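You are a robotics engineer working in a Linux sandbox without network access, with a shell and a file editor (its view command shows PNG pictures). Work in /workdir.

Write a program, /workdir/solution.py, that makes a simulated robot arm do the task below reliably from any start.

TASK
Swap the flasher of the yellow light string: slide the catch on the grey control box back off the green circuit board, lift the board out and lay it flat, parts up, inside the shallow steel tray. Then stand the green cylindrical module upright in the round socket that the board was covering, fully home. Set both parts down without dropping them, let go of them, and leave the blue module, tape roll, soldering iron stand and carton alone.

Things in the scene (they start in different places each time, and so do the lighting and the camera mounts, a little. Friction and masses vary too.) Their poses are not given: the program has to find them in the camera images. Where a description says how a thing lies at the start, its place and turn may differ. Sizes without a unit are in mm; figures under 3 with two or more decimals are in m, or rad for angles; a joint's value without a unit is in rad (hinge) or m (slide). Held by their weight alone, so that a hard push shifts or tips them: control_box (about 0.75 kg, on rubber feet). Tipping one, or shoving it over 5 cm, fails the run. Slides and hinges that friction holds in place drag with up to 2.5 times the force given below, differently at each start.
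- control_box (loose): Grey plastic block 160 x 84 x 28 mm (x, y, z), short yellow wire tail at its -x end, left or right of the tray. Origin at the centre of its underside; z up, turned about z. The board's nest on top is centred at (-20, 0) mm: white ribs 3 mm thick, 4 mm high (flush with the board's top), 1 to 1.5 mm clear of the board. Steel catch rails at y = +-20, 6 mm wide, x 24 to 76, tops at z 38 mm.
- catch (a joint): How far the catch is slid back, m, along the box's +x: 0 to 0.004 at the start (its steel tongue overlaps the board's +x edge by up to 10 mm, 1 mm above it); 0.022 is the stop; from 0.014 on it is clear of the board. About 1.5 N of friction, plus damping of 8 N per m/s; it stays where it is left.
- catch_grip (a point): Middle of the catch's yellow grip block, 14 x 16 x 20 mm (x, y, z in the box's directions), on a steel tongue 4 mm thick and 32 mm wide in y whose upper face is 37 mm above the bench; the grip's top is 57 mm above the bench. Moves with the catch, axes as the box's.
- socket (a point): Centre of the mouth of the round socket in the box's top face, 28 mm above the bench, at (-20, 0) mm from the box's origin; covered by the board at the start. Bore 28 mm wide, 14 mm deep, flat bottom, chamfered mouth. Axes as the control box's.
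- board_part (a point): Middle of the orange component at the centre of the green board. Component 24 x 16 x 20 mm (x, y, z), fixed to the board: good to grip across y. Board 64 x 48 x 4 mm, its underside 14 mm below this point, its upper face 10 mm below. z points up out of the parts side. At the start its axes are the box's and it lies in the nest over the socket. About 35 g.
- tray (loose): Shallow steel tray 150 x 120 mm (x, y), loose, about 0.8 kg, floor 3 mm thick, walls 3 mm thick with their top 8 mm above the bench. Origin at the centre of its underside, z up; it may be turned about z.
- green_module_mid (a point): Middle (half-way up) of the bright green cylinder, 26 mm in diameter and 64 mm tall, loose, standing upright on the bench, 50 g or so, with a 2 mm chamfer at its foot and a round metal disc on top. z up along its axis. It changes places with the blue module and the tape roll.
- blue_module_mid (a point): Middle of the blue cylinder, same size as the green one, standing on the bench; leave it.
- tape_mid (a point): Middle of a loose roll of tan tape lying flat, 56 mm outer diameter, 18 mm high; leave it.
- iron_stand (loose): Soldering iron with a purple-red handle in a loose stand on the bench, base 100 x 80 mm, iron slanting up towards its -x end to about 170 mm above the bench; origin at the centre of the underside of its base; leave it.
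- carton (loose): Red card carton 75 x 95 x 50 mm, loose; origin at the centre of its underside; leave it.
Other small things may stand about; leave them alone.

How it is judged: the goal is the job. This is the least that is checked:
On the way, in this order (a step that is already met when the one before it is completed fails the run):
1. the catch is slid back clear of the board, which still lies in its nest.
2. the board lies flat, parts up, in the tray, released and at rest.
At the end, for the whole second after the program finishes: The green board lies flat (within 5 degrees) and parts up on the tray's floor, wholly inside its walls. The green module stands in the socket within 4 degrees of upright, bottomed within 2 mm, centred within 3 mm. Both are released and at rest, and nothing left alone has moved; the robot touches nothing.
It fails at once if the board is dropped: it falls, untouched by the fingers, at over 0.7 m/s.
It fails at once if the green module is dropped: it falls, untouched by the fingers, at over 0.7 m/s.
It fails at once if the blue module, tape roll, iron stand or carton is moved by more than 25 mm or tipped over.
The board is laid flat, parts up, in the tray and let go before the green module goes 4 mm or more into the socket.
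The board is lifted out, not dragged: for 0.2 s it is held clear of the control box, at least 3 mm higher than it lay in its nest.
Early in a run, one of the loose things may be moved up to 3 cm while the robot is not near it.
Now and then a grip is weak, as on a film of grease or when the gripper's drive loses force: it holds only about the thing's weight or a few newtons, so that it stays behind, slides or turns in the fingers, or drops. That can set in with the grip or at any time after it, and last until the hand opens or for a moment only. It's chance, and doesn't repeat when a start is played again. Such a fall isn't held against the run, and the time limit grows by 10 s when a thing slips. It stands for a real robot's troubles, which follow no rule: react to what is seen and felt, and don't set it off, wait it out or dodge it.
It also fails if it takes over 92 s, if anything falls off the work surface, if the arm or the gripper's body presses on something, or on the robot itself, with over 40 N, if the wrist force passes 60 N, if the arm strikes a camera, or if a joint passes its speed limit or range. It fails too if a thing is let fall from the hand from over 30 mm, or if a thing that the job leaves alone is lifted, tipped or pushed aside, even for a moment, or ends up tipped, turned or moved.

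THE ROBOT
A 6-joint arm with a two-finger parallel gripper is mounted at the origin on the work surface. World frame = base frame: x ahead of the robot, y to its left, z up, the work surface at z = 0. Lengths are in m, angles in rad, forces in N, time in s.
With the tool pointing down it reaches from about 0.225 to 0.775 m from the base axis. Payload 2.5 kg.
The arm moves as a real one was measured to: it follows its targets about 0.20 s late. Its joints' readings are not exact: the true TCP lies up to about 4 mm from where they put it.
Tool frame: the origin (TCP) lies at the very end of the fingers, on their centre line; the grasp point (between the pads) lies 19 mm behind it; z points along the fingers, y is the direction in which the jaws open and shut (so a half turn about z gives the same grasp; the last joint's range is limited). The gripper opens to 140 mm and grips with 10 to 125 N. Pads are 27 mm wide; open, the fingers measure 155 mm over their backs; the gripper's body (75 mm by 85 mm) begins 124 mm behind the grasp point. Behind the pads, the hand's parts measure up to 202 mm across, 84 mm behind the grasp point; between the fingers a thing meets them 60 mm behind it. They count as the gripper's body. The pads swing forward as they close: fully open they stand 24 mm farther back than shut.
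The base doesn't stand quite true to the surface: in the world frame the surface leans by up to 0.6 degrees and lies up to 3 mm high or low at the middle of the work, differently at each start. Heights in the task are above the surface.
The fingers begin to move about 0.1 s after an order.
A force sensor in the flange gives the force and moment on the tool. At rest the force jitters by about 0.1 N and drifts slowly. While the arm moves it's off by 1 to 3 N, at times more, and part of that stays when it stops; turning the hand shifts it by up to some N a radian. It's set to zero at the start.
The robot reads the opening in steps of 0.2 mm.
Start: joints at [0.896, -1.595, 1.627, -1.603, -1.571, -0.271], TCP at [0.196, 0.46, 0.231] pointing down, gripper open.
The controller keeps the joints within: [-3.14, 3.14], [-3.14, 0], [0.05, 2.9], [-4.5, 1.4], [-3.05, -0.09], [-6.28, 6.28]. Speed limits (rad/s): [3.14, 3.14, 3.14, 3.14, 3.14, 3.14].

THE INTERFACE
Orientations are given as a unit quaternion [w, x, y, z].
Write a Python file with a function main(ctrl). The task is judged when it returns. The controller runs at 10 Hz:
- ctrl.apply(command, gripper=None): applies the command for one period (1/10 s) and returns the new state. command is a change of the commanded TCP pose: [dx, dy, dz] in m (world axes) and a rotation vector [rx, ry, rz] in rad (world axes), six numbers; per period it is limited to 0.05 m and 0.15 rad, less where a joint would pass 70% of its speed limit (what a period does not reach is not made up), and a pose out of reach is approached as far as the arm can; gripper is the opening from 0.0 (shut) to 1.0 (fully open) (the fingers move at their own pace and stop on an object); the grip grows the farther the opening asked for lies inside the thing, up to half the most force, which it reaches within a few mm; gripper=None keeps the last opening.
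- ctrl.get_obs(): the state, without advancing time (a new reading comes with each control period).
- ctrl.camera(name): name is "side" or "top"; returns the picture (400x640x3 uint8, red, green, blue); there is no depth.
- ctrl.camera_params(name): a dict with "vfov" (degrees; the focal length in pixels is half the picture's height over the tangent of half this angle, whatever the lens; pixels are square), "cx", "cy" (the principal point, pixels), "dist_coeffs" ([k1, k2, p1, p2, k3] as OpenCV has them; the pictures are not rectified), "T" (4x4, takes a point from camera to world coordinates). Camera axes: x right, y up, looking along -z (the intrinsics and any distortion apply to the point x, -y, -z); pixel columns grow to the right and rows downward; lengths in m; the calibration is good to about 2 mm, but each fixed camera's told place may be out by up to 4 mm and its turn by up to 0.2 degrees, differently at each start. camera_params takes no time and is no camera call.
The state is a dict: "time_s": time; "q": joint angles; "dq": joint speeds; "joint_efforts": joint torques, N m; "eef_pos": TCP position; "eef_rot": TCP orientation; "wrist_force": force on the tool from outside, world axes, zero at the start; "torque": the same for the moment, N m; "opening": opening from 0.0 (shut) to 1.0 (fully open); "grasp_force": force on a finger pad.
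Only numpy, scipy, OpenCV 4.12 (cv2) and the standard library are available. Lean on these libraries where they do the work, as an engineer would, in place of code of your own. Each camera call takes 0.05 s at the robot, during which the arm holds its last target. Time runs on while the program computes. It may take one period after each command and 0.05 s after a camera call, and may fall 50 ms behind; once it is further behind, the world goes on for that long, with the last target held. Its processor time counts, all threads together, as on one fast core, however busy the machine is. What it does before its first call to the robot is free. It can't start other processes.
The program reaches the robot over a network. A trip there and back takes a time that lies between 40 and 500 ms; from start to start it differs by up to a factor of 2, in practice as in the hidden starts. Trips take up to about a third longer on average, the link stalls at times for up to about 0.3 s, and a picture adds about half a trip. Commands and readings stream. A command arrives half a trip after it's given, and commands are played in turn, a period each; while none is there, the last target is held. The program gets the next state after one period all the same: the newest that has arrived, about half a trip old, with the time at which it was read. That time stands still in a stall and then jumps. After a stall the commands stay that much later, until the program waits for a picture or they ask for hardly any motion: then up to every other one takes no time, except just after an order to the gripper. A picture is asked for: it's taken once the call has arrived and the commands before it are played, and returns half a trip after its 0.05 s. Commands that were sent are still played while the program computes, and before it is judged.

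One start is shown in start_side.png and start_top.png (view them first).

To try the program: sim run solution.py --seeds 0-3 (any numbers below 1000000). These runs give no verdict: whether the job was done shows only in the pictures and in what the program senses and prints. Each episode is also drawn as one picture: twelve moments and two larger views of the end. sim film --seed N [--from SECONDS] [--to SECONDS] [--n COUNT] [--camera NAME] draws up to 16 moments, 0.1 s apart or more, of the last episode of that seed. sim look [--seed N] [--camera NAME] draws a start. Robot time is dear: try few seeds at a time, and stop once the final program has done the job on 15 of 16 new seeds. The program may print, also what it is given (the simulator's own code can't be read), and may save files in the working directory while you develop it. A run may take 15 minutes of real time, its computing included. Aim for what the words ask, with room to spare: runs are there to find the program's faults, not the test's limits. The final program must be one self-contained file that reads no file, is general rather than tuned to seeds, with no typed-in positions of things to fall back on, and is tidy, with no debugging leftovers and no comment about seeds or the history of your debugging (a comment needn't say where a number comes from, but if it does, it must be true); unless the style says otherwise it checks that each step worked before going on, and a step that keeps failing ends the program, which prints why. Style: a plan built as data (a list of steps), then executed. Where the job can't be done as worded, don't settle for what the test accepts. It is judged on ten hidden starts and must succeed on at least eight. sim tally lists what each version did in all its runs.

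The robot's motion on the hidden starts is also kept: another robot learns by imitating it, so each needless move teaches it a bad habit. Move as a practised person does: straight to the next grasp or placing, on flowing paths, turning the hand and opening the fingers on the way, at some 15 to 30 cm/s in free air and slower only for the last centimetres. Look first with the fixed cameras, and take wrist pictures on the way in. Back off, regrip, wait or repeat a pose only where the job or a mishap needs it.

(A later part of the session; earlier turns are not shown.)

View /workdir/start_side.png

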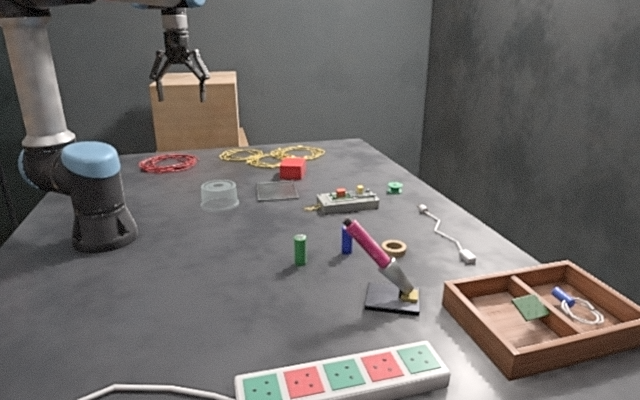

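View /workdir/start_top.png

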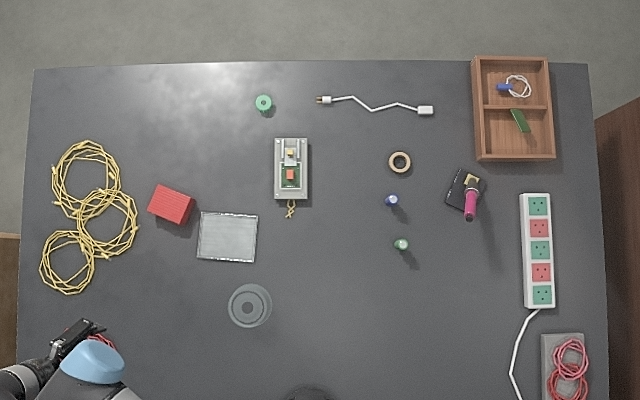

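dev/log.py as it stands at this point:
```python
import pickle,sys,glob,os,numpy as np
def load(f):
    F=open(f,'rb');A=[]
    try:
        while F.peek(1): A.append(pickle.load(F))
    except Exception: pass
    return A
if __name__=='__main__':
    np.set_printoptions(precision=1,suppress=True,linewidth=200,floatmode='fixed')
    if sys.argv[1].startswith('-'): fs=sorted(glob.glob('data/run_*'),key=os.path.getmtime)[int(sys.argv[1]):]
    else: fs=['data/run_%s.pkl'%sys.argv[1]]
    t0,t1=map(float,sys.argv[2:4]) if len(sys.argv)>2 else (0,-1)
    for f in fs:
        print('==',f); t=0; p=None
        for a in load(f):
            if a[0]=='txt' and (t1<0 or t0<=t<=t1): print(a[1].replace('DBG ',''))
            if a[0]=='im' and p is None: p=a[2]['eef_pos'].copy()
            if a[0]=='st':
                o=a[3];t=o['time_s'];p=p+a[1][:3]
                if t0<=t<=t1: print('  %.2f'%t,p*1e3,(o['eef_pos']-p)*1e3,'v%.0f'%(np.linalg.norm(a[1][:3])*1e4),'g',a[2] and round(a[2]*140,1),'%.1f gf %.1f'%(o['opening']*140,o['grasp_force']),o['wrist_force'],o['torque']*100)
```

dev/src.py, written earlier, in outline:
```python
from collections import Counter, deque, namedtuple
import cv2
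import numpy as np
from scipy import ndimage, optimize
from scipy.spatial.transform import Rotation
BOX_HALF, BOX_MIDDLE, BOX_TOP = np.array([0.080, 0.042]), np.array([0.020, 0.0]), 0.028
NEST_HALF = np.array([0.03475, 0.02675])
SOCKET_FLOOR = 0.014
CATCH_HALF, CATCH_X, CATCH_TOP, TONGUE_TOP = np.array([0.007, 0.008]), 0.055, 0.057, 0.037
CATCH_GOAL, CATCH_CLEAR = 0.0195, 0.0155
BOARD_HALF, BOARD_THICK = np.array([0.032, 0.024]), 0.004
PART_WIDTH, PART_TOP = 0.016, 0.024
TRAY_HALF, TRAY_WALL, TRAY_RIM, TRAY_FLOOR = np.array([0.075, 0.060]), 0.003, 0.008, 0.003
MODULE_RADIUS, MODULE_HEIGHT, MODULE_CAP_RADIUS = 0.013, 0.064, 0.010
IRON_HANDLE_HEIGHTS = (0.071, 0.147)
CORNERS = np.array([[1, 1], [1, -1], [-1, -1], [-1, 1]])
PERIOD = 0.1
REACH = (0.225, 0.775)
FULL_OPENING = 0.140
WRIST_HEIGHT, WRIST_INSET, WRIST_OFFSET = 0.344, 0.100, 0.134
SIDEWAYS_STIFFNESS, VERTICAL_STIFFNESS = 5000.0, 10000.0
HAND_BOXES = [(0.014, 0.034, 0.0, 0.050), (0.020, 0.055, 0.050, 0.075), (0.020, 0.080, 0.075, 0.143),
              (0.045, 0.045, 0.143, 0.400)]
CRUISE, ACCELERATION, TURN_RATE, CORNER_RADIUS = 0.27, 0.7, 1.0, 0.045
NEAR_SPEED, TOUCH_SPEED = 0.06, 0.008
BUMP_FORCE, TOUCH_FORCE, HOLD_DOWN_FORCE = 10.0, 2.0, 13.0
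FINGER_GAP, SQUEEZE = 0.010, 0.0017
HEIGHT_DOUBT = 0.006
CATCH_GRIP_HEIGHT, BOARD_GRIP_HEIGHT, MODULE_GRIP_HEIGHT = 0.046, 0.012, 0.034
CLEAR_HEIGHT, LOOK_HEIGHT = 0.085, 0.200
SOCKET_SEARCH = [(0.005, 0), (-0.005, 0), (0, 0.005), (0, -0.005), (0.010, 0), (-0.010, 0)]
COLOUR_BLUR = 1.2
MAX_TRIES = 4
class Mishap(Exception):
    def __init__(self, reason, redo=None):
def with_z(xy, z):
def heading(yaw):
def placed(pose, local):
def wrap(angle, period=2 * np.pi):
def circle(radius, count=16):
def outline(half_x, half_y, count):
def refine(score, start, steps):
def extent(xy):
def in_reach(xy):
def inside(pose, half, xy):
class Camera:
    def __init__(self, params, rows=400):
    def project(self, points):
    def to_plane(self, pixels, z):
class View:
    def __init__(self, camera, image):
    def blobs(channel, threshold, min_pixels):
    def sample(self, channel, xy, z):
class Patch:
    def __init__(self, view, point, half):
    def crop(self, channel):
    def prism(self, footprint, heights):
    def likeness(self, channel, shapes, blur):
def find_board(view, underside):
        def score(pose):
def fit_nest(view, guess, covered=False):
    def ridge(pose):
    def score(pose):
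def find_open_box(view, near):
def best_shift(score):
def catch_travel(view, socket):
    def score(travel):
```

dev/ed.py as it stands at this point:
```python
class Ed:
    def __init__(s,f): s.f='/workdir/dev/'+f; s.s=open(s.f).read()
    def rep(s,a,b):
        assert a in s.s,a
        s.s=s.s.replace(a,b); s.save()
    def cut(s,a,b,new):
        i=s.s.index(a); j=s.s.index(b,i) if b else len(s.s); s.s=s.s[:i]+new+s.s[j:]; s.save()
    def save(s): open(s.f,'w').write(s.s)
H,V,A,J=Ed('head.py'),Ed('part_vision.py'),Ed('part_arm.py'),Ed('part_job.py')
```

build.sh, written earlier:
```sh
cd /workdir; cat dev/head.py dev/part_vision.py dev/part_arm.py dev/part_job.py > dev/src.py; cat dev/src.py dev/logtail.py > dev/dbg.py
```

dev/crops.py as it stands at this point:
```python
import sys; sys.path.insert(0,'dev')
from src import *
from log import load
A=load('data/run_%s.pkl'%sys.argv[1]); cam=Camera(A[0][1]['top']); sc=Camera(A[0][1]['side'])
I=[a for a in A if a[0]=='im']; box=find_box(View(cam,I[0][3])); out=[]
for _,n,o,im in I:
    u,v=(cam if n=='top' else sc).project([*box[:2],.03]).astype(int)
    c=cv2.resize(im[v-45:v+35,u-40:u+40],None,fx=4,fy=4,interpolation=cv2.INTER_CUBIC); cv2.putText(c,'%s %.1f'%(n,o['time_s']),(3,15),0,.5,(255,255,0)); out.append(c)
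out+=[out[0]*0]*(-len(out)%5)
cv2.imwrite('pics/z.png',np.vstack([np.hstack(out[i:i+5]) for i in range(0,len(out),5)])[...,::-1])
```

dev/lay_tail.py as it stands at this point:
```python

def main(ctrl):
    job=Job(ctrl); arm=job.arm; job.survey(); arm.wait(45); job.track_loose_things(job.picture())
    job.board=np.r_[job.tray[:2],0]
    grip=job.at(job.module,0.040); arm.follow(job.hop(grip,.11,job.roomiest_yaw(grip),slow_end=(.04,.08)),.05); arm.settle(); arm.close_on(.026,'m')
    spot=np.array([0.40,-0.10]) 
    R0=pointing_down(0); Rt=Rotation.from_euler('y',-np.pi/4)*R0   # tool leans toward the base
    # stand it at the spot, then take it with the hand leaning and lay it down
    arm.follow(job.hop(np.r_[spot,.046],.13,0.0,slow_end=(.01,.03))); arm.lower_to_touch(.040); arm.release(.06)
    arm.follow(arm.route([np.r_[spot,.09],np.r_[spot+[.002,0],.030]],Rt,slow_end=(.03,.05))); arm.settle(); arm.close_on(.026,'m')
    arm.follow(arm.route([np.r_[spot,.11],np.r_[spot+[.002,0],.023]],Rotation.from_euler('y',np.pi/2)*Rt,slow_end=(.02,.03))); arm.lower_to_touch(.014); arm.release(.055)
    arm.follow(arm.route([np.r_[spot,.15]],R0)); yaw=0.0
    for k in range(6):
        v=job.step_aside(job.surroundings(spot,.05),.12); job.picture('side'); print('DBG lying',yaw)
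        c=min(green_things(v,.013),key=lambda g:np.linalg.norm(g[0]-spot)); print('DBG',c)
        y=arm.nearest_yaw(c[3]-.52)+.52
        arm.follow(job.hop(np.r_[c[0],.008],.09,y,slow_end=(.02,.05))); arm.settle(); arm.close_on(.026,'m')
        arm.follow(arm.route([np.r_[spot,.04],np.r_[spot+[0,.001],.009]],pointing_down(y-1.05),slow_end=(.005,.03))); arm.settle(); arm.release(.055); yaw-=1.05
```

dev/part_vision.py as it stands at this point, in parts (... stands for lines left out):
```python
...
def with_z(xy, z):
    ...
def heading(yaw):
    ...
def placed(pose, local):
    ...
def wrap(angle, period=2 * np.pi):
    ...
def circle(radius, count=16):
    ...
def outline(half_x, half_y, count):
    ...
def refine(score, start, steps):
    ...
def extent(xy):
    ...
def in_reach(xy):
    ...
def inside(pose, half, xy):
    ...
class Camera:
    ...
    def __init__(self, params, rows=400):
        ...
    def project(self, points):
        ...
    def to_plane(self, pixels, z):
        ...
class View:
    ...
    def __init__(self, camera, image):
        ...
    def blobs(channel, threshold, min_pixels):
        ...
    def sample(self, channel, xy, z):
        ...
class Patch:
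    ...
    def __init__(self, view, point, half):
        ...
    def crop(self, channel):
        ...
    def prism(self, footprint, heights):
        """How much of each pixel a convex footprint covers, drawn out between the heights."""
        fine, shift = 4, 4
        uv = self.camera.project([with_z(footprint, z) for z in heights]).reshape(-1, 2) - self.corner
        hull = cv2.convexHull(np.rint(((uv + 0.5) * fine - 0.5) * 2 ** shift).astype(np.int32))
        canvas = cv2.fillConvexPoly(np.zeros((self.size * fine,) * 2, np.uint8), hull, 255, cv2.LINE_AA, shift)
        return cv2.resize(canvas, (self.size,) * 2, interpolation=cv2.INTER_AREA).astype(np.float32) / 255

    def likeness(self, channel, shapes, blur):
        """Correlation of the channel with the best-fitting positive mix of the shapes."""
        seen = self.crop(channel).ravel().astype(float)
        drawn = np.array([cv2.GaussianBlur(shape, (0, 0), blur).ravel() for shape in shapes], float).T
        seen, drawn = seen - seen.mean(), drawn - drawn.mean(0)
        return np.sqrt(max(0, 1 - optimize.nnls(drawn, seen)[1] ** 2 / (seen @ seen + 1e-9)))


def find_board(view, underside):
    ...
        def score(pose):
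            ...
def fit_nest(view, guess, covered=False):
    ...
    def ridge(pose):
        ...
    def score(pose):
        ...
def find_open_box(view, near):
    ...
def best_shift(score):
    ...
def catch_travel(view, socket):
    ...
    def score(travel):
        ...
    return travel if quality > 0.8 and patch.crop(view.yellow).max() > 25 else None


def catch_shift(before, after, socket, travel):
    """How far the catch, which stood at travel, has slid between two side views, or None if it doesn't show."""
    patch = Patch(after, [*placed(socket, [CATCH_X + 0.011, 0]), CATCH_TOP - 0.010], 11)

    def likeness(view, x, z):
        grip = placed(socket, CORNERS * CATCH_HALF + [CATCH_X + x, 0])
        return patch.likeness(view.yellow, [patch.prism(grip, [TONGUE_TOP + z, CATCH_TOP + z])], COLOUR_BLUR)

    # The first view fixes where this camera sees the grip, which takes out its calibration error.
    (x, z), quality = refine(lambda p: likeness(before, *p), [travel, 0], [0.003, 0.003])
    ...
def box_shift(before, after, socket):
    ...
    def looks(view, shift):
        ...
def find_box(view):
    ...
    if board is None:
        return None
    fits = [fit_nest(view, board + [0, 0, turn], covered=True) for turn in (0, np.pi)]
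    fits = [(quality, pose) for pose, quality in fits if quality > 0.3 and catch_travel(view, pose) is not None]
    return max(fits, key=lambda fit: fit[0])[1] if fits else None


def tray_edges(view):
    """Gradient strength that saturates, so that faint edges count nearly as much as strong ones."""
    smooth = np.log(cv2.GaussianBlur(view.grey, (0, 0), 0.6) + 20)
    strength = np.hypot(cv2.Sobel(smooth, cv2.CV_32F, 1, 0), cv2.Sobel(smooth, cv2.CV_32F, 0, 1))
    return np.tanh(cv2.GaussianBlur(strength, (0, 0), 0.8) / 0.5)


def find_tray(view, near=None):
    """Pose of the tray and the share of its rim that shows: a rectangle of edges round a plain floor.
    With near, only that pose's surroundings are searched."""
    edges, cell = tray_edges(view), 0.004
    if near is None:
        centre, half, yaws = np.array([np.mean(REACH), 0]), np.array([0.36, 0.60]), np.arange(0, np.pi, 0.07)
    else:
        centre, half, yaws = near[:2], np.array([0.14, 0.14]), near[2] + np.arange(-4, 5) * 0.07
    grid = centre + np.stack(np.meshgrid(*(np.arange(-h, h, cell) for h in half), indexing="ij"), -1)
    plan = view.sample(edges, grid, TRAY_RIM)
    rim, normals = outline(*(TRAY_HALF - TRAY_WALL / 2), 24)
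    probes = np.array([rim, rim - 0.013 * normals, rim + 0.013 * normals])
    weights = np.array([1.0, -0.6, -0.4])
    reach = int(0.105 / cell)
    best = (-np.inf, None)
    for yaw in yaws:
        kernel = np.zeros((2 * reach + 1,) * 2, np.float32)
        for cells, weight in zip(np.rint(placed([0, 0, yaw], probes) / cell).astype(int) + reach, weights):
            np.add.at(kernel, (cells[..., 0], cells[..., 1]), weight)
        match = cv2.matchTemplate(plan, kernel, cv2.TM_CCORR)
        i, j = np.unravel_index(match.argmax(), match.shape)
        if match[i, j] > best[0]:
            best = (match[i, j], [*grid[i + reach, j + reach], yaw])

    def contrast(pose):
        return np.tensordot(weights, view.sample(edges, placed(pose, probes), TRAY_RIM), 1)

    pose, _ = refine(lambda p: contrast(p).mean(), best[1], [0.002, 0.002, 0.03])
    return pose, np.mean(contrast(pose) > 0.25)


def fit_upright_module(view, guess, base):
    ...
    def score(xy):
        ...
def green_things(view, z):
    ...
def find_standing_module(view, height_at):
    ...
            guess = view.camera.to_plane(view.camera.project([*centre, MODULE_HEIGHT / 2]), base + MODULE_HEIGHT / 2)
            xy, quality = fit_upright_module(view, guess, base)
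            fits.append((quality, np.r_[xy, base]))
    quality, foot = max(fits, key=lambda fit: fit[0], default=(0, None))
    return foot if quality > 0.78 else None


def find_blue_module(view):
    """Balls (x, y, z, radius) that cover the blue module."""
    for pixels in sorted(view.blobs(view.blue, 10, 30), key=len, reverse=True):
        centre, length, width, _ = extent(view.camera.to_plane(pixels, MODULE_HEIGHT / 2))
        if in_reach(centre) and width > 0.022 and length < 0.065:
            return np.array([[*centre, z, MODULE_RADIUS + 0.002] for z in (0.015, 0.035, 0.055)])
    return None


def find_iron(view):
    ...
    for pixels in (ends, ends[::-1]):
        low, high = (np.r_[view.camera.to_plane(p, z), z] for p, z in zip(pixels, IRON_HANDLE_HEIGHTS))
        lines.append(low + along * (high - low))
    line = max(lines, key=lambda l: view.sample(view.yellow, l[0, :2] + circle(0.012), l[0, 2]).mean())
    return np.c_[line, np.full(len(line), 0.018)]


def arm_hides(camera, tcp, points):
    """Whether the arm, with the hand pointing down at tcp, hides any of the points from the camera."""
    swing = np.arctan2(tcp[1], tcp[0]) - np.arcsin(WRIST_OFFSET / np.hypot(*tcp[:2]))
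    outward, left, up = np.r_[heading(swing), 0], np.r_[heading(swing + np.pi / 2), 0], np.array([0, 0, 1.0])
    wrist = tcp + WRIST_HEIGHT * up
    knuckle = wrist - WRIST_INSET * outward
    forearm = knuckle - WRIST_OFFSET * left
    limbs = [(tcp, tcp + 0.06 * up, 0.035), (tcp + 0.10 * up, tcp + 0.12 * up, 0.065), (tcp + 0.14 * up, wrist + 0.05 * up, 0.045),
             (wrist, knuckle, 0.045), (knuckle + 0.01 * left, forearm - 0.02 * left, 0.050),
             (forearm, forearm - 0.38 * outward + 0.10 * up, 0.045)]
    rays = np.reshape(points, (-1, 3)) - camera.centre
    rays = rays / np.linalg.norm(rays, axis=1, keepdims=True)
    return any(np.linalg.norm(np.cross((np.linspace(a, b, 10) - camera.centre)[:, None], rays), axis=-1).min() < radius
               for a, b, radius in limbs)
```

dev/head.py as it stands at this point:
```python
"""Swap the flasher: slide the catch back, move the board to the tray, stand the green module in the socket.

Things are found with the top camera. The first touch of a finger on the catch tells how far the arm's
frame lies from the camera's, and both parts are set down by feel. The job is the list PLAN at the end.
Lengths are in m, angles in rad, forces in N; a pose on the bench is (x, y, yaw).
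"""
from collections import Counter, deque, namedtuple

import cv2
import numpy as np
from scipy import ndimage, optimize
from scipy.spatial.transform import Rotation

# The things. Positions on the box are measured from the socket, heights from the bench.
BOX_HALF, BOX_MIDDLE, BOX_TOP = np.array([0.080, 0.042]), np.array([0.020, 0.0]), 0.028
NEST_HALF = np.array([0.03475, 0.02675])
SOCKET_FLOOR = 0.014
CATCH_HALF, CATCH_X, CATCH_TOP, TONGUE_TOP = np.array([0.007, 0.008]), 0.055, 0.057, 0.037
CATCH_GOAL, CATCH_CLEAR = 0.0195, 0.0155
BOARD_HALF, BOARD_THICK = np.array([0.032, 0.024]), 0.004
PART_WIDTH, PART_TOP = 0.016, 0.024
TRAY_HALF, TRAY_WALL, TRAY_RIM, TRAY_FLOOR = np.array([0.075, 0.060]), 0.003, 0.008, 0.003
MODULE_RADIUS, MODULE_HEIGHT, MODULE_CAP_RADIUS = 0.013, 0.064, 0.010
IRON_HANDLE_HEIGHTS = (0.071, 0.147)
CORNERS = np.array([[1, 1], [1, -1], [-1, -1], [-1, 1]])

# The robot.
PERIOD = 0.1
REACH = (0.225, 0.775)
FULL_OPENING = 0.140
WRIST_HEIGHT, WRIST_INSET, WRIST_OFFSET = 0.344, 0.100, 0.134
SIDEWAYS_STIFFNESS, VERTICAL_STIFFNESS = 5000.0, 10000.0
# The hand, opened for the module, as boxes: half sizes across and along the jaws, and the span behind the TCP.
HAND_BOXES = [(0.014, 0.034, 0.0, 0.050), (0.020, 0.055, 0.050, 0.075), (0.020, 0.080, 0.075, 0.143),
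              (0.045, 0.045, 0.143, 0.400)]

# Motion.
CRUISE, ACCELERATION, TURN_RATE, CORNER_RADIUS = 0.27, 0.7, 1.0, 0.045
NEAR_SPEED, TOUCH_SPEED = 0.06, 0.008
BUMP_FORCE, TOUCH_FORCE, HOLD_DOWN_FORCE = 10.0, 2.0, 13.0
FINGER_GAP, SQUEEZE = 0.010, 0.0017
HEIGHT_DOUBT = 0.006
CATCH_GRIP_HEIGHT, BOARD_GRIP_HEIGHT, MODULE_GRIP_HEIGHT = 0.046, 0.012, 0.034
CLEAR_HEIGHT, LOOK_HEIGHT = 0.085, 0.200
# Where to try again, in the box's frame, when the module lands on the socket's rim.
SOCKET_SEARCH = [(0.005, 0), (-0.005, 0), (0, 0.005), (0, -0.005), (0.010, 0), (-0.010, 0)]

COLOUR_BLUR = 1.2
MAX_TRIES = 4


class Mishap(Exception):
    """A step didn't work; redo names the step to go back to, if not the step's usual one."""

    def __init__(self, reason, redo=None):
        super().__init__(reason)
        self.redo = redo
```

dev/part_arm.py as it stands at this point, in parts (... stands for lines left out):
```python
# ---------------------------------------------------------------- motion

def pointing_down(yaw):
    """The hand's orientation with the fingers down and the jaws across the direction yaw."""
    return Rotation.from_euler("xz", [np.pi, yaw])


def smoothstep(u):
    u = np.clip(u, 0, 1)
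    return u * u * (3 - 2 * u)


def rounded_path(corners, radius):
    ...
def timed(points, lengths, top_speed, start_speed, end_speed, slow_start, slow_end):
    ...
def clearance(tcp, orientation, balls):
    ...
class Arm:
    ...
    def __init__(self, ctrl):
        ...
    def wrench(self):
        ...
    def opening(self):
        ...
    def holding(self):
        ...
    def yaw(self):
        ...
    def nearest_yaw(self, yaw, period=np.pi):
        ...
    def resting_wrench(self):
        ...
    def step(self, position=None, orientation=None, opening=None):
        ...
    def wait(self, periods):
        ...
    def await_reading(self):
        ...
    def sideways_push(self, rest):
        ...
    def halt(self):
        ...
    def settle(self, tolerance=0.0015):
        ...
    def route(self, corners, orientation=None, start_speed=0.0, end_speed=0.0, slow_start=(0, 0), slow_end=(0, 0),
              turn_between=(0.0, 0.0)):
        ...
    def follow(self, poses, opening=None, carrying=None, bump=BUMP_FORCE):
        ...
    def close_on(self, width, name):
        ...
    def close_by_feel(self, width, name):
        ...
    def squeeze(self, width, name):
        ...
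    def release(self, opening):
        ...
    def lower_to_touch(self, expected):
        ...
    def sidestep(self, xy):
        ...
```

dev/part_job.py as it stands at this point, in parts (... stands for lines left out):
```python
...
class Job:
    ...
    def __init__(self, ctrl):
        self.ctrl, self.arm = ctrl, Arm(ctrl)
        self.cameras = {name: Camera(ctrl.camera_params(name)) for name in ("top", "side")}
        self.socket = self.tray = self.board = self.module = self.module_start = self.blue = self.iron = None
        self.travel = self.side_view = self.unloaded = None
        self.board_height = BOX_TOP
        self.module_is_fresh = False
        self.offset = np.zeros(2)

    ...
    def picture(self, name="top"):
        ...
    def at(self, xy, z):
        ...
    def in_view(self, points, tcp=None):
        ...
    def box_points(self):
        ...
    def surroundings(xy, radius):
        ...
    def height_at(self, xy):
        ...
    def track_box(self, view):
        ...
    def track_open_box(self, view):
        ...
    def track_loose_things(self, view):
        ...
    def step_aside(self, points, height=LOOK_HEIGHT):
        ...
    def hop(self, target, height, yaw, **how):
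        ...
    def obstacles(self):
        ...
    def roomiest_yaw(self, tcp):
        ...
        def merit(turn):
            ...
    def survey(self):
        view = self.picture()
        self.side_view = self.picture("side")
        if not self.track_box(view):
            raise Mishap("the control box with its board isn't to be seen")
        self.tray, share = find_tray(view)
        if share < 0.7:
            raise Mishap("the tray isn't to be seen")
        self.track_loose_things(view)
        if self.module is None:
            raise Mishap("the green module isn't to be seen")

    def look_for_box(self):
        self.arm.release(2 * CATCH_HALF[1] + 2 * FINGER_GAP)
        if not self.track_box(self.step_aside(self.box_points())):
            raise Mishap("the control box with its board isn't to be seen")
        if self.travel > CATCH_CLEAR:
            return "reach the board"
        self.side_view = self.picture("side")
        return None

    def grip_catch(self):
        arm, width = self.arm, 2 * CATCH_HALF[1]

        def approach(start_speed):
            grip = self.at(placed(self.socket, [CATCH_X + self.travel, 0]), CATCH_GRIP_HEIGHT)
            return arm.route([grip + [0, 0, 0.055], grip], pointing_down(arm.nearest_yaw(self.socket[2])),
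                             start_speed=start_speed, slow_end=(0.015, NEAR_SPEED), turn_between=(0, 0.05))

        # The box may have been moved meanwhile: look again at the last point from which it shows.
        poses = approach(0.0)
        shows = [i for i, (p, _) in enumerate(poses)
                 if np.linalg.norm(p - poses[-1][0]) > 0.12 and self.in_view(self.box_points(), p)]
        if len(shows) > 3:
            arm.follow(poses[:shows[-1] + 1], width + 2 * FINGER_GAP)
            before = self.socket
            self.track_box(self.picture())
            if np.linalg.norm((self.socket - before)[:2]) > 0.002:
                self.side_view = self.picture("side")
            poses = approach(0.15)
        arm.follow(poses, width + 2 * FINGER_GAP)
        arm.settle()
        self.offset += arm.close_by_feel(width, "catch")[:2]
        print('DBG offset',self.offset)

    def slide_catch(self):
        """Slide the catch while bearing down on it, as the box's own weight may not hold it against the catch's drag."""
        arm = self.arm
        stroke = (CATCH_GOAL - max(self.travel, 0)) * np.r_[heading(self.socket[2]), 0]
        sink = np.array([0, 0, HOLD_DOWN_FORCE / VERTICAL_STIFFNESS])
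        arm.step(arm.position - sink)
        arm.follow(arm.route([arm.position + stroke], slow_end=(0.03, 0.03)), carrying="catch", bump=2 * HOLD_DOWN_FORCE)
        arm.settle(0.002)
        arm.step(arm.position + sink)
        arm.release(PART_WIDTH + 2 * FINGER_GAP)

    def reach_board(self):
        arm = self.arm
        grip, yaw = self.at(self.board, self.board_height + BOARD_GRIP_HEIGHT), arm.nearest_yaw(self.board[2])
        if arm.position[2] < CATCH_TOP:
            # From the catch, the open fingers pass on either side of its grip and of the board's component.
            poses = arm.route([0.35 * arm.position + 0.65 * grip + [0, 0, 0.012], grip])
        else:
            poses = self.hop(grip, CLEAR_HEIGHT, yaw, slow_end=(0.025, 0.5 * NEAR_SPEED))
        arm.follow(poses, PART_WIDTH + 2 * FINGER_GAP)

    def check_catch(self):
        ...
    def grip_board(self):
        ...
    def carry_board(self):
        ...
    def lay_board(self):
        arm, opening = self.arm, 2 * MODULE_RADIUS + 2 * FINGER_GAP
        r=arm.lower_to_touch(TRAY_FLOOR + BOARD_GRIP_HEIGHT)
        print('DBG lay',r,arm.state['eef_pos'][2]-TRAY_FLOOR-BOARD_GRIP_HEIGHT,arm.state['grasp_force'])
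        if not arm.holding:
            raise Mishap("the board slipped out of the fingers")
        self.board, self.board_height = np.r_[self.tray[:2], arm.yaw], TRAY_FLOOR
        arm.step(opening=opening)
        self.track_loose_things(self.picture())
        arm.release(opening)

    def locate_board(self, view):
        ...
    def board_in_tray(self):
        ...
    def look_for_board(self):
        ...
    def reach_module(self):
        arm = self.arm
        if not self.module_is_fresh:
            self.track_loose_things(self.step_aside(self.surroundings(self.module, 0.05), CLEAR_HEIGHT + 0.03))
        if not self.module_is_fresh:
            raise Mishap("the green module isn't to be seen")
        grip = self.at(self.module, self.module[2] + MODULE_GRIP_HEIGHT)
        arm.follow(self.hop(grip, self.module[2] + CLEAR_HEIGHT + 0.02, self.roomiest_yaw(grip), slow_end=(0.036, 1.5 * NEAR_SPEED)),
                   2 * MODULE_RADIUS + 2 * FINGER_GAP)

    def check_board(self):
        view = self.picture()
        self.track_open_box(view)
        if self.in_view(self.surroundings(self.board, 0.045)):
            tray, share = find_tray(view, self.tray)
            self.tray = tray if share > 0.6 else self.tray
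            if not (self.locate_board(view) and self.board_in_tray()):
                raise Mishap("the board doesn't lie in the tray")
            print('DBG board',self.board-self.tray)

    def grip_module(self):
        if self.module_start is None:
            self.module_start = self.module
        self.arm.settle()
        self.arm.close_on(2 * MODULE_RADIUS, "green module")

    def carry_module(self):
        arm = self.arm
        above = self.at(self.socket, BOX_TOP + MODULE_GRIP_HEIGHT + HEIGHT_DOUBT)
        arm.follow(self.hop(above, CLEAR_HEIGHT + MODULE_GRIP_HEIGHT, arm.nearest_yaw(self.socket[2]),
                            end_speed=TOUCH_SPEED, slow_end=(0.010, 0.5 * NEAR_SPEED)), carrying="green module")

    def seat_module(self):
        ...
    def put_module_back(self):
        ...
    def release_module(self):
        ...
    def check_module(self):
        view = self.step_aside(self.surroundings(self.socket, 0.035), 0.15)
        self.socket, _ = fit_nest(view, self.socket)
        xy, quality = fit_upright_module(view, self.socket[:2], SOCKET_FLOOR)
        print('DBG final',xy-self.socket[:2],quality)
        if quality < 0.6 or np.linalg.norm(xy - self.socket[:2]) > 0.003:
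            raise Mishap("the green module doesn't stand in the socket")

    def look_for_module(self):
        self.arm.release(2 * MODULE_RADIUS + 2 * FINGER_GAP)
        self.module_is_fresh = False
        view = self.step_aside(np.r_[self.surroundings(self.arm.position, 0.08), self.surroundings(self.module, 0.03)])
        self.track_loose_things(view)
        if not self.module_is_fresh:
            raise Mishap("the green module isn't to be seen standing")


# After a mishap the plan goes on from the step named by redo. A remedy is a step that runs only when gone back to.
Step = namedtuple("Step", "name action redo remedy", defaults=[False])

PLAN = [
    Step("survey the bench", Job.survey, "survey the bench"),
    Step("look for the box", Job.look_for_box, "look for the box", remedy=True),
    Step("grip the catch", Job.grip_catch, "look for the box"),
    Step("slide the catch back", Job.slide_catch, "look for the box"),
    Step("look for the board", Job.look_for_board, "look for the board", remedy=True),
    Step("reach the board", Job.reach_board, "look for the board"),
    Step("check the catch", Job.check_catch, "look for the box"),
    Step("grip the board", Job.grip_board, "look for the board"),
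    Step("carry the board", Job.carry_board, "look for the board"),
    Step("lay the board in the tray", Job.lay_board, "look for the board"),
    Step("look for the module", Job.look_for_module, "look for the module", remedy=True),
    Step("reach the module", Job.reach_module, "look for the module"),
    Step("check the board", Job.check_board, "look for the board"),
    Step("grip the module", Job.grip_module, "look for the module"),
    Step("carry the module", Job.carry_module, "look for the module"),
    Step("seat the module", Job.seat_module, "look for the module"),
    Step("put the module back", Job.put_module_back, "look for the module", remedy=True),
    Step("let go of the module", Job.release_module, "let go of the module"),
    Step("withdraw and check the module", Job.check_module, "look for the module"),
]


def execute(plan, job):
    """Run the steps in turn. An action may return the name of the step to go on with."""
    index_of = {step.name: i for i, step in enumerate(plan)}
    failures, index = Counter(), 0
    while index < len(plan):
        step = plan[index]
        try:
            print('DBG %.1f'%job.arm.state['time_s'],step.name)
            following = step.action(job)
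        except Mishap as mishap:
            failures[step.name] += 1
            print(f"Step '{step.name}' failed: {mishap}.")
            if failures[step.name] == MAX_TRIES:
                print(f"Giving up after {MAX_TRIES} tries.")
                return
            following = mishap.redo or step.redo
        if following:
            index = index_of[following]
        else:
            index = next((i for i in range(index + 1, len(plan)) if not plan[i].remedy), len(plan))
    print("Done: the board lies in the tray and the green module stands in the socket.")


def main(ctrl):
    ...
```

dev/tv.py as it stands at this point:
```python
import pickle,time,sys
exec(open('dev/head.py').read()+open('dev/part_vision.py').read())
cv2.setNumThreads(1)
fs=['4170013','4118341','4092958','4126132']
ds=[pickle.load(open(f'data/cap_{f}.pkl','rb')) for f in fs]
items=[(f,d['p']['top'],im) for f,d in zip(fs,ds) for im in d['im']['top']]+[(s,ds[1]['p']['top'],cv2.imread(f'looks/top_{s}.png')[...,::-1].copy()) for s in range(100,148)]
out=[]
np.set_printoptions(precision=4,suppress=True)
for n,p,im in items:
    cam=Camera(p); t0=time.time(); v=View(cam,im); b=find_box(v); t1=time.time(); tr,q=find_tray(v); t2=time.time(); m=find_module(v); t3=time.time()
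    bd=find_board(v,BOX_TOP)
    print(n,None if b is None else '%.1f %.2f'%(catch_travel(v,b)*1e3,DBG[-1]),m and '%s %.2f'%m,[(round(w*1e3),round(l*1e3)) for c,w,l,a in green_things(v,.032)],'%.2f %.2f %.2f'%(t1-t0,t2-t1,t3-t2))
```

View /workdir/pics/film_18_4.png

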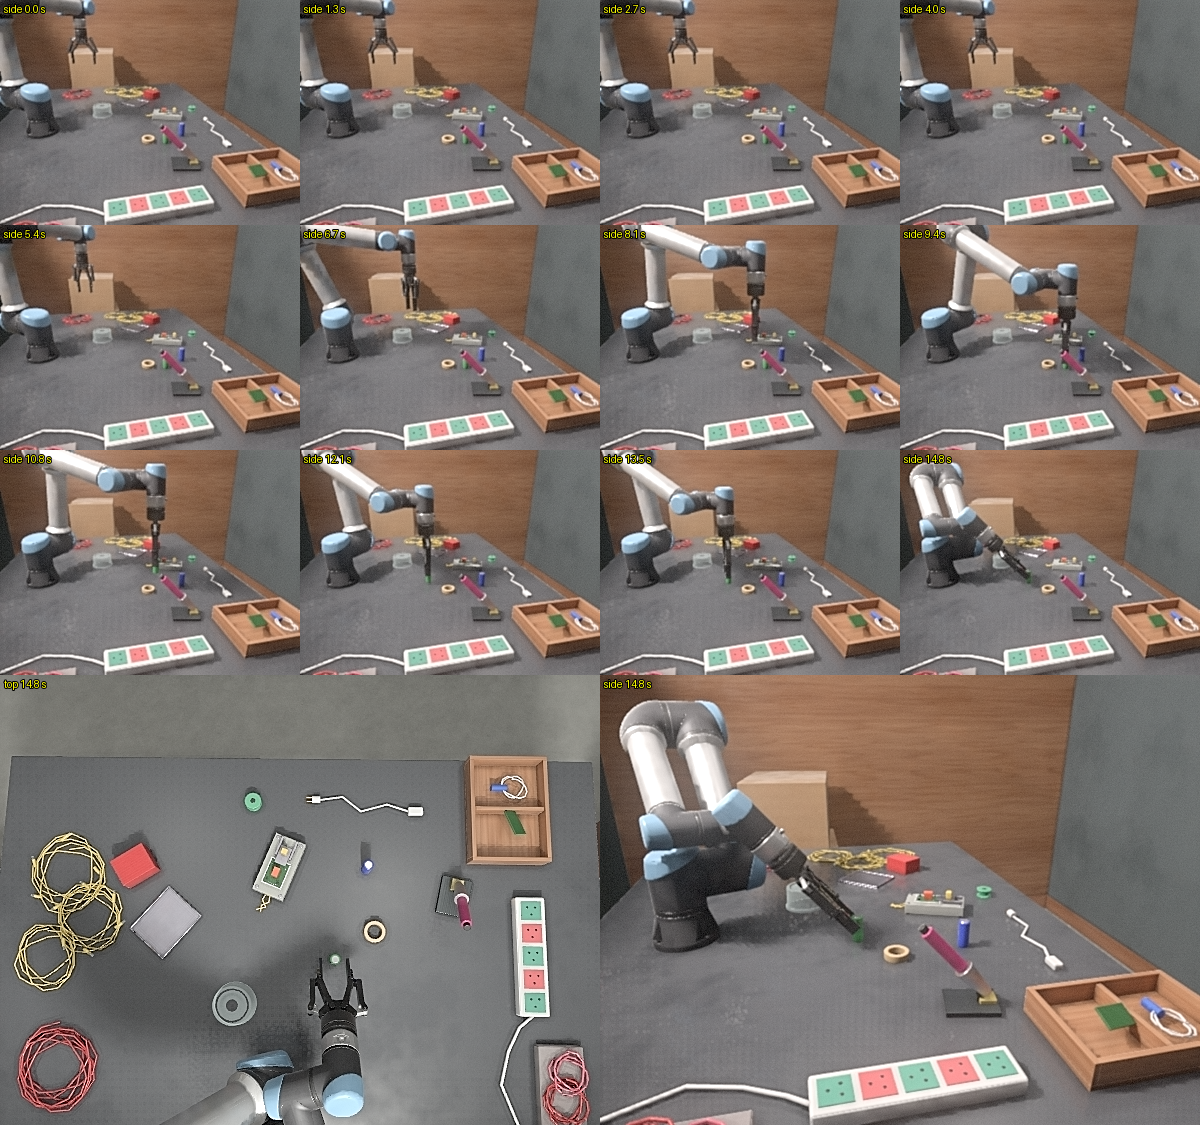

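```bash
cd /workdir; sed -i "s/spot=np.array(\[0.40,-0.10\])/spot=np.array([0.43,-0.06])/; s/R0=pointing_down(0); Rt=Rotation.from_euler('y',-np.pi\/4)\*R0/R0=pointing_down(np.pi\/2); Rt=Rotation.from_euler('x',np.pi\/4)*R0/; s/,.13,0.0,slow/,.13,np.pi\/2,slow/; s/Rotation.from_euler('y',np.pi\/2)\*Rt/Rotation.from_euler('x',-np.pi\/2)*Rt/; s/y=arm.nearest_yaw(c\[3\]-.52)+.52/y=arm.nearest_yaw(c[3])/; s/arm.route(\[np.r_\[spot,.15\]\],R0)); yaw=0.0/arm.route([np.r_[spot,.15]],R0)); yaw=np.pi\/2/" dev/lay_tail.py
cat dev/src.py dev/lay_tail.py dev/logtail.py > dev/lay.py; sim run dev/lay.py --seeds 4-4;  python3 dev/log.py -1 | tail -20; cp data/run_4095891.pkl data/lay_4.pkl
cat > dev/crops2.py <<'E'
import sys; sys.path.insert(0,'dev')
from src import *
from log import load
A=load(sys.argv[1]); cam=Camera(A[0][1]['top']); sc=Camera(A[0][1]['side'])
I=[a for a in A if a[0]=='im'][3:]; out={'top':[],'side':[]}
for _,n,o,im in I:
    u,v=(cam if n=='top' else sc).project([.43,-.06,.013]).astype(int)
    out[n].append(cv2.resize(im[v-22:v+22,u-22:u+22],None,fx=7,fy=7,interpolation=cv2.INTER_CUBIC))
cv2.imwrite('pics/z.png',np.vstack([np.hstack(out[n]) for n in out])[...,::-1])
E
python3 dev/crops2.py data/lay_4.pkl
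```

View /workdir/pics/z.png

```text
seed 4: ran (64.49 s, 0.08 s of it while the program computed)
  peaks (forces smoothed over 0.04 s; joint_speed as a share of its limit): {'wrist_N': 24.01, 'joint_speed': 0.3}
  printed:
    /workdir/data/run_4095891.pkl
seed 4 drawn, picture: /workdir/pics/film_19_4.png
1 run
== data/run_4095891.pkl
box [0.6205 0.0515 5.8994] 0.002
t=0.2 tray [0.5002 0.324  2.4309] 1.0 module [ 0.546  -0.2366  0.    ] True
t=5.0 tray [0.5002 0.3238 2.4327] 1.0 module [ 0.5459 -0.2366  0.    ] True
yaw 0.0 0.03 0.03
lying 1.5707963267948966
(array([ 0.4282, -0.0544]), 0.036585450172424316, 0.07344847172498703, np.float64(1.5829882127265493))
lying 0.5207963267948965
(array([ 0.4247, -0.0575]), 0.038736455142498016, 0.07734593749046326, np.float64(0.517295539351272))
lying -0.5292036732051035
(array([ 0.4292, -0.0624]), 0.03843638300895691, 0.07844428718090057, np.float64(2.5636214495958916))
lying -1.5792036732051036
(array([ 0.4248, -0.0633]), 0.03855490684509277, 0.07706240564584732, np.float64(1.492865042764235))
lying -2.6292036732051036
(array([ 0.4282, -0.0592]), 0.038503795862197876, 0.07765403389930725, np.float64(0.3609678834950799))
lying -3.6792036732051034
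(array([ 0.4284, -0.0636]), 0.038749247789382935, 0.07603239268064499, np.float64(2.3705517913660437))
```

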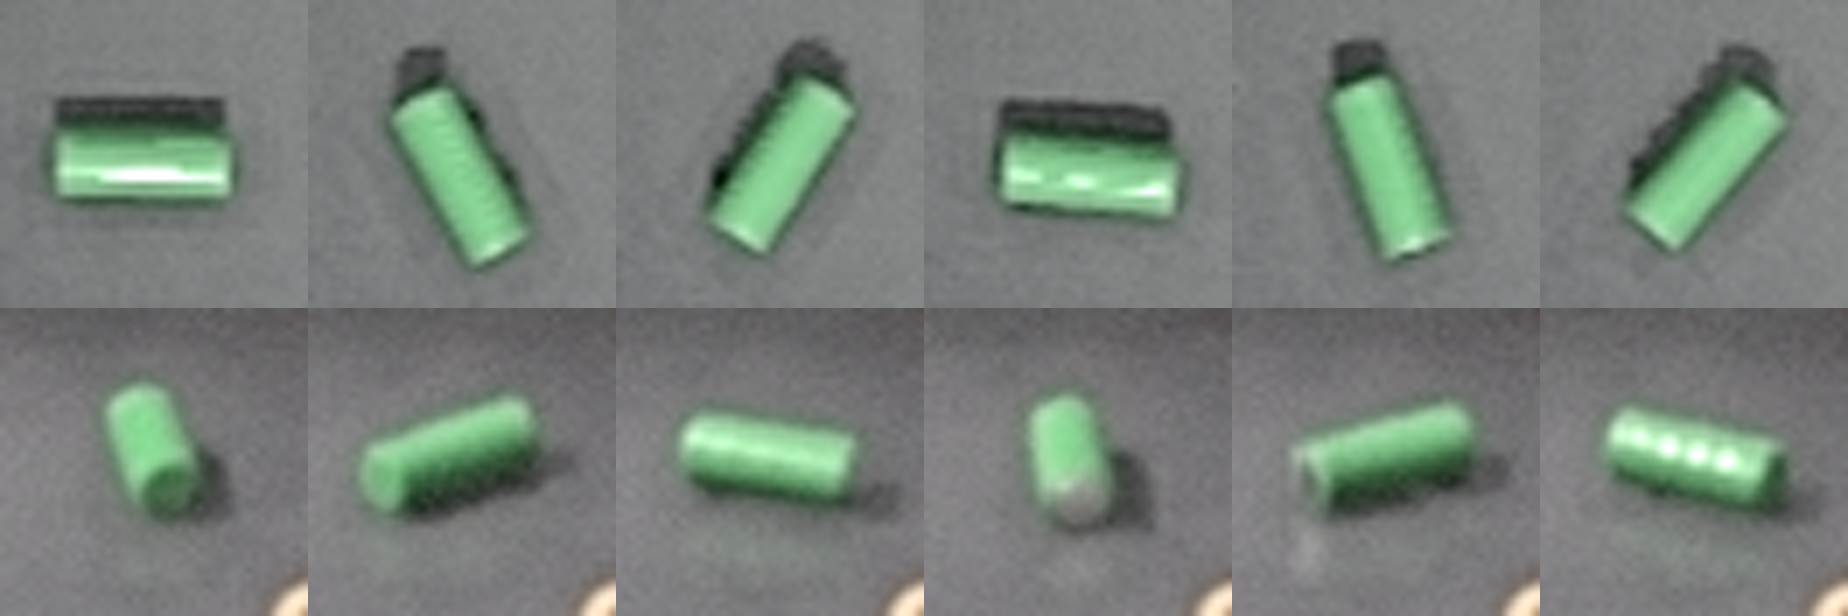

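```bash
cd /workdir/dev; python3 - <<'E'
from ed import *
V.cut("    def prism","    def likeness",'''    def hull(self, points):
        """How much of each pixel the convex body with these corners covers."""
        fine, shift = 4, 4
        uv = self.camera.project(points).reshape(-1, 2) - self.corner
        hull = cv2.convexHull(np.rint(((uv + 0.5) * fine - 0.5) * 2 ** shift).astype(np.int32))
        canvas = cv2.fillConvexPoly(np.zeros((self.size * fine,) * 2, np.uint8), hull, 255, cv2.LINE_AA, shift)
        return cv2.resize(canvas, (self.size,) * 2, interpolation=cv2.INTER_AREA).astype(np.float32) / 255

    def prism(self, footprint, heights):
        return self.hull([with_z(footprint, z) for z in heights])

''')
V.rep("def tray_edges","def edge_strength"); V.rep("tray_edges(view)","edge_strength(view)")
V.rep("def find_blue_module",'''def find_lying_module(view, height_at):
    """Pose of the green module lying on its side (its yaw up to a half turn)."""
    for centre, *_ in green_things(view, MODULE_RADIUS):
        things = green_things(view, height_at(centre) + MODULE_RADIUS)
        centre, width, length, yaw = min(things, key=lambda thing: np.linalg.norm(thing[0] - centre))
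        if 0.026 < width < 0.046 and 0.062 < length < 0.090:
            return np.r_[centre, yaw]
    return None


def cap_faces_camera(view, xy):
    """Whether the module, lying along y at xy, shows the side camera its cap rather than its green foot."""
    patch = Patch(view, [*xy, MODULE_RADIUS], 16)

    def end(offset, y, radius):
        x, z = (circle(radius) + offset).T
        return np.c_[xy[0] + x, np.full_like(x, xy[1] + y), MODULE_RADIUS + z]

    def score(offset, capped):
        body = patch.hull([end(offset, y, MODULE_RADIUS) for y in (-MODULE_HEIGHT / 2, MODULE_HEIGHT / 2)])
        cap = patch.hull(end(offset, -MODULE_HEIGHT / 2, MODULE_CAP_RADIUS))
        return patch.likeness(view.green, [body - capped * cap], COLOUR_BLUR)

    plain, capped = (refine(lambda offset: score(offset, c), [0, 0], [0.004, 0.004])[1] for c in (0, 1))
    print('DBG cap',plain,capped)
    return capped > plain


def free_spot(view, side_camera, balls):
    """The most open patch of bench on which the hand can lean either way along y, in the side camera's sight."""
    cell = 0.005
    grid = np.stack(np.meshgrid(np.arange(0.2, 0.8, cell), np.arange(-0.45, 0.45, cell), indexing="ij"), -1)
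    room = ndimage.distance_transform_edt(view.sample(edge_strength(view), grid, 0.0) < 0.5) * cell
    usable = (np.abs(grid[..., 0] - np.mean(LEAN_X_RANGE)) < np.ptp(LEAN_X_RANGE) / 2) & (np.abs(grid[..., 1]) < LEAN_Y_LIMIT)
    spots = grid[usable][np.argsort(-room[usable])]
    for spot in spots[::3]:
        foot = np.r_[spot, MODULE_RADIUS]
        if (sight_gap(side_camera, balls[:, :3], foot).min() > 0.040
                and all(clearance(foot, leaning(side), balls) > 0.030 for side in (-1, 1))):
            print('DBG spot',spot,room[usable][np.all(grid[usable]==spot,1)])
            return spot
    return None


def find_blue_module''')
V.rep("def arm_hides",'''def sight_gap(camera, things, points):
    """The distance of each of the things from the camera's line of sight to each of the points."""
    rays = np.reshape(points, (-1, 3)) - camera.centre
    rays = rays / np.linalg.norm(rays, axis=1, keepdims=True)
    return np.linalg.norm(np.cross((things - camera.centre)[:, None], rays), axis=-1)


def arm_hides''')
V.cut("    rays = np.reshape(points, (-1, 3)) - camera.centre\n    rays = rays / np.linalg.norm(rays, axis=1, keepdims=True)\n    return any",None,
'''    return any(sight_gap(camera, np.linspace(a, b, 10), points).min() < radius for a, b, radius in limbs)


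''')
H.rep("FULL_OPENING =","# Where the hand can lean sideways without the wrist meeting the upper arm or running out of reach.\nLEAN_X_RANGE, LEAN_Y_LIMIT = (0.39, 0.58), 0.22\nFULL_OPENING =")
A.rep("def smoothstep",'''def leaning(side, yaw=np.pi / 2):
    """The hand's orientation with the jaws along x and its body leaning 45 degrees towards +y (side 1) or -y (-1)."""
    return Rotation.from_euler("x", -side * np.pi / 4) * pointing_down(yaw)


def smoothstep''')
J.cut("    def look_for_module","# After a mishap",'''    def look_for_module(self):
        self.arm.release(MODULE_OPENING)
        self.module_is_fresh = False
        view = self.step_aside(np.r_[self.surroundings(self.arm.position, 0.08), self.surroundings(self.module, 0.03)])
        self.track_loose_things(view)
        if self.module_is_fresh:
            return None
        self.fallen = find_lying_module(view, self.height_at)
        if self.fallen is None:
            raise Mishap("the green module isn't to be seen")
        return "pick up the fallen module"

    def pick_up_fallen_module(self):
        arm, base = self.arm, self.height_at(self.fallen[:2])
        self.module = np.r_[self.fallen[:2], base]
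        arm.follow(self.hop(self.at(self.fallen, base + 0.012), CLEAR_HEIGHT, arm.nearest_yaw(self.fallen[2]),
                            end_speed=TOUCH_SPEED, slow_end=(0.020, 0.5 * NEAR_SPEED)))
        arm.lower_to_touch(base)
        arm.step(arm.position + [0, 0, FINGERTIP_GAP])
        arm.wait(3)
        arm.close_on(2 * MODULE_RADIUS, "green module")

    def lay_module_end_on(self):
        """Lay the module on a free patch with one end towards the side camera, which can then tell cap from foot."""
        arm = self.arm
        spot = free_spot(self.first_view, self.cameras["side"], self.obstacles())
        if spot is None:
            raise Mishap("there is no room to stand the green module up")
        arm.follow(self.hop(self.at(spot, FINGERTIP_GAP + 0.010), CLEAR_HEIGHT + 0.010, arm.nearest_yaw(np.pi / 2),
                            end_speed=TOUCH_SPEED, slow_end=(0.010, 0.5 * NEAR_SPEED)), carrying="green module")
        arm.lower_to_touch(FINGERTIP_GAP)
        self.module = np.r_[spot, 0.0]
        arm.release(MODULE_OPENING + 0.010)

    def stand_module_up(self):
        """Grip the module with the hand leaning over its cap; leaning the other way then stands it on its foot."""
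        arm, yaw = self.arm, self.arm.yaw
        axis = arm.position + [0, 0, MODULE_RADIUS - FINGERTIP_GAP]
        up = np.array([0, 0, 0.08])
        arm.follow(arm.route([axis + up]))
        side = -1 if cap_faces_camera(self.picture("side"), self.module[:2]) else 1
        arm.follow(arm.route([axis + 0.02 * up], leaning(side, yaw), slow_end=(0.015, 0.5 * NEAR_SPEED), turn_between=(0, 0.02)))
        arm.settle()
        arm.close_on(2 * MODULE_RADIUS, "green module")
        standing = axis + [0, 0, MODULE_HEIGHT / 2 - MODULE_RADIUS]
        arm.follow(arm.route([axis + up, standing + [0, 0.001, 0.008]], leaning(-side, yaw), end_speed=TOUCH_SPEED,
                             turn_between=(0.03, 0.01)), carrying="green module")
        arm.lower_to_touch(standing[2])
        arm.release(MODULE_OPENING + 0.010)
        arm.follow(arm.route([standing + up], pointing_down(yaw), turn_between=(0.02, 0)))
        return "look for the module"


''')
J.s=J.s.replace("2 * MODULE_RADIUS + 2 * FINGER_GAP","MODULE_OPENING").replace("PART_WIDTH + 2 * FINGER_GAP","PART_OPENING").replace("2 * CATCH_HALF[1] + 2 * FINGER_GAP","PART_OPENING").replace("width + 2 * FINGER_GAP","PART_OPENING")
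J.rep("        view = self.picture()\n        self.side_view","        view = self.first_view = self.picture()\n        self.side_view")
J.rep("self.travel = self.side_view =","self.travel = self.fallen = self.first_view = self.side_view =")
J.rep('''    Step("look for the module", Job''','''    Step("pick up the fallen module", Job.pick_up_fallen_module, "look for the module", remedy=True),
    Step("lay the module end on", Job.lay_module_end_on, "look for the module", remedy=True),
    Step("stand the module up", Job.stand_module_up, "look for the module", remedy=True),
    Step("look for the module", Job''')
J.rep('''"green module")

    def lay_module_end_on''','''"green module")
        return "lay the module end on"

    def lay_module_end_on''')
J.rep('''        arm.release(MODULE_OPENING + 0.010)

    def stand''','''        arm.release(MODULE_OPENING + 0.010)
        return "stand the module up"

    def stand''')
H.rep("FINGER_GAP, SQUEEZE = 0.010, 0.0017","PART_OPENING, MODULE_OPENING, SQUEEZE, FINGERTIP_GAP = 0.036, 0.046, 0.0017, 0.004")
E
cd ..; sh dev/build.sh; cat > dev/t7.py <<'E'
import sys,glob; sys.path.insert(0,'dev')
from src import *
from log import load
A=load('data/lay_4.pkl'); cam=Camera(A[0][1]['top']); sc=Camera(A[0][1]['side'])
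I=[a for a in A if a[0]=='im'][3:]
for t,s in zip(I[::2],I[1::2]):
    v=View(cam,t[3]); p=find_lying_module(v,lambda p:0); print(p,find_standing_module(v,lambda p:0)); cap_faces_camera(View(sc,s[3]),p[:2])
out=[]
for s in range(100,148):
    im=cv2.imread(f'looks/top_{s}.png')[...,::-1].copy(); v=View(cam,im); b=find_box(v)
    balls=np.concatenate([np.array([[*b[:2],.02,.04],[*placed(b,[.06,0]),.02,.04]]),find_blue_module(v),find_iron(v)])
    p=free_spot(v,sc,balls)
    if p is None: print(s,None)
    assert find_lying_module(v,lambda p:0) is None
E
python3 dev/t7.py
```

```text
[ 0.42821881 -0.05440776  1.58298821] None
DBG cap 0.9616228892415017 0.9541094730939114
[ 0.42469814 -0.05754508  0.51729554] None
DBG cap 0.45914303445778604 0.572256579717804
[ 0.42918912 -0.0623824   2.56362145] None
DBG cap 0.5908725517671877 0.6690211535864211
[ 0.42479685 -0.06326042  1.49286504] None
DBG cap 0.8815088305795582 0.9700253913023136
[ 0.42819497 -0.05916623  0.36096788] None
DBG cap 0.5119225077570366 0.6287735198536375
[ 0.42843121 -0.06356769  2.37055179] None
DBG cap 0.570310567836231 0.6228849991482184
DBG spot [0.425 0.005] [0.16286497]
DBG spot [ 0.39  -0.005] [0.11313708]
DBG spot [0.39  0.035] [0.09899495]
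DBG spot [0.565 0.12 ] [0.15508062]
DBG spot [ 0.39 -0.12] [0.10816654]
DBG spot [0.445 0.055] [0.12041595]
DBG spot [ 0.43  -0.015] [0.16324828]
DBG spot [ 0.39  -0.005] [0.13647344]
DBG spot [ 0.39  -0.155] [0.13124405]
DBG spot [0.445 0.015] [0.15945219]
DBG spot [0.575 0.155] [0.11401754]
DBG spot [0.44  0.185] [0.09924717]
DBG spot [ 0.39 -0.07] [0.15008331]
DBG spot [0.445 0.105] [0.09394147]
DBG spot [ 0.39  -0.095] [0.15182226]
DBG spot [ 0.39  -0.075] [0.15692355]
DBG spot [0.39 0.03] [0.1]
DBG spot [ 0.395 -0.025] [0.15]
DBG spot [ 0.39 -0.02] [0.11510864]
DBG spot [0.44  0.215] [0.1029563]
DBG spot [0.49 0.11] [0.14916434]
DBG spot [ 0.4  -0.07] [0.09708244]
DBG spot [ 0.395 -0.095] [0.09899495]
DBG spot [0.39  0.015] [0.18927493]
DBG spot [ 0.39 -0.15] [0.10404326]
DBG spot [0.575 0.095] [0.15182226]
DBG spot [ 0.39 -0.01] [0.12165525]
DBG spot [0.39  0.035] [0.11597414]
DBG spot [ 0.39 -0.04] [0.15945219]
DBG spot [ 0.39  -0.165] [0.15976545]
DBG spot [0.39 0.02] [0.13509256]
DBG spot [ 0.39 -0.03] [0.18200275]
DBG spot [ 0.4  -0.09] [0.06519202]
DBG spot [0.575 0.215] [0.07778175]
DBG spot [ 0.405 -0.02 ] [0.16007811]
DBG spot [ 0.39  -0.055] [0.136565]
DBG spot [ 0.39  -0.215] [0.17691806]
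DBG spot [ 0.39  -0.115] [0.18062392]
DBG spot [ 0.39  -0.095] [0.11672618]
DBG spot [0.39  0.025] [0.10977249]
DBG spot [0.43  0.095] [0.10404326]
DBG spot [ 0.39  -0.055] [0.14326549]
DBG spot [ 0.4  -0.22] [0.05522681]
DBG spot [0.54 0.07] [0.13536986]
DBG spot [ 0.39  -0.015] [0.09617692]
DBG spot [0.575 0.145] [0.1059481]
DBG spot [0.39 0.07] [0.09013878]
DBG spot [0.43 0.02] [0.13793114]
```

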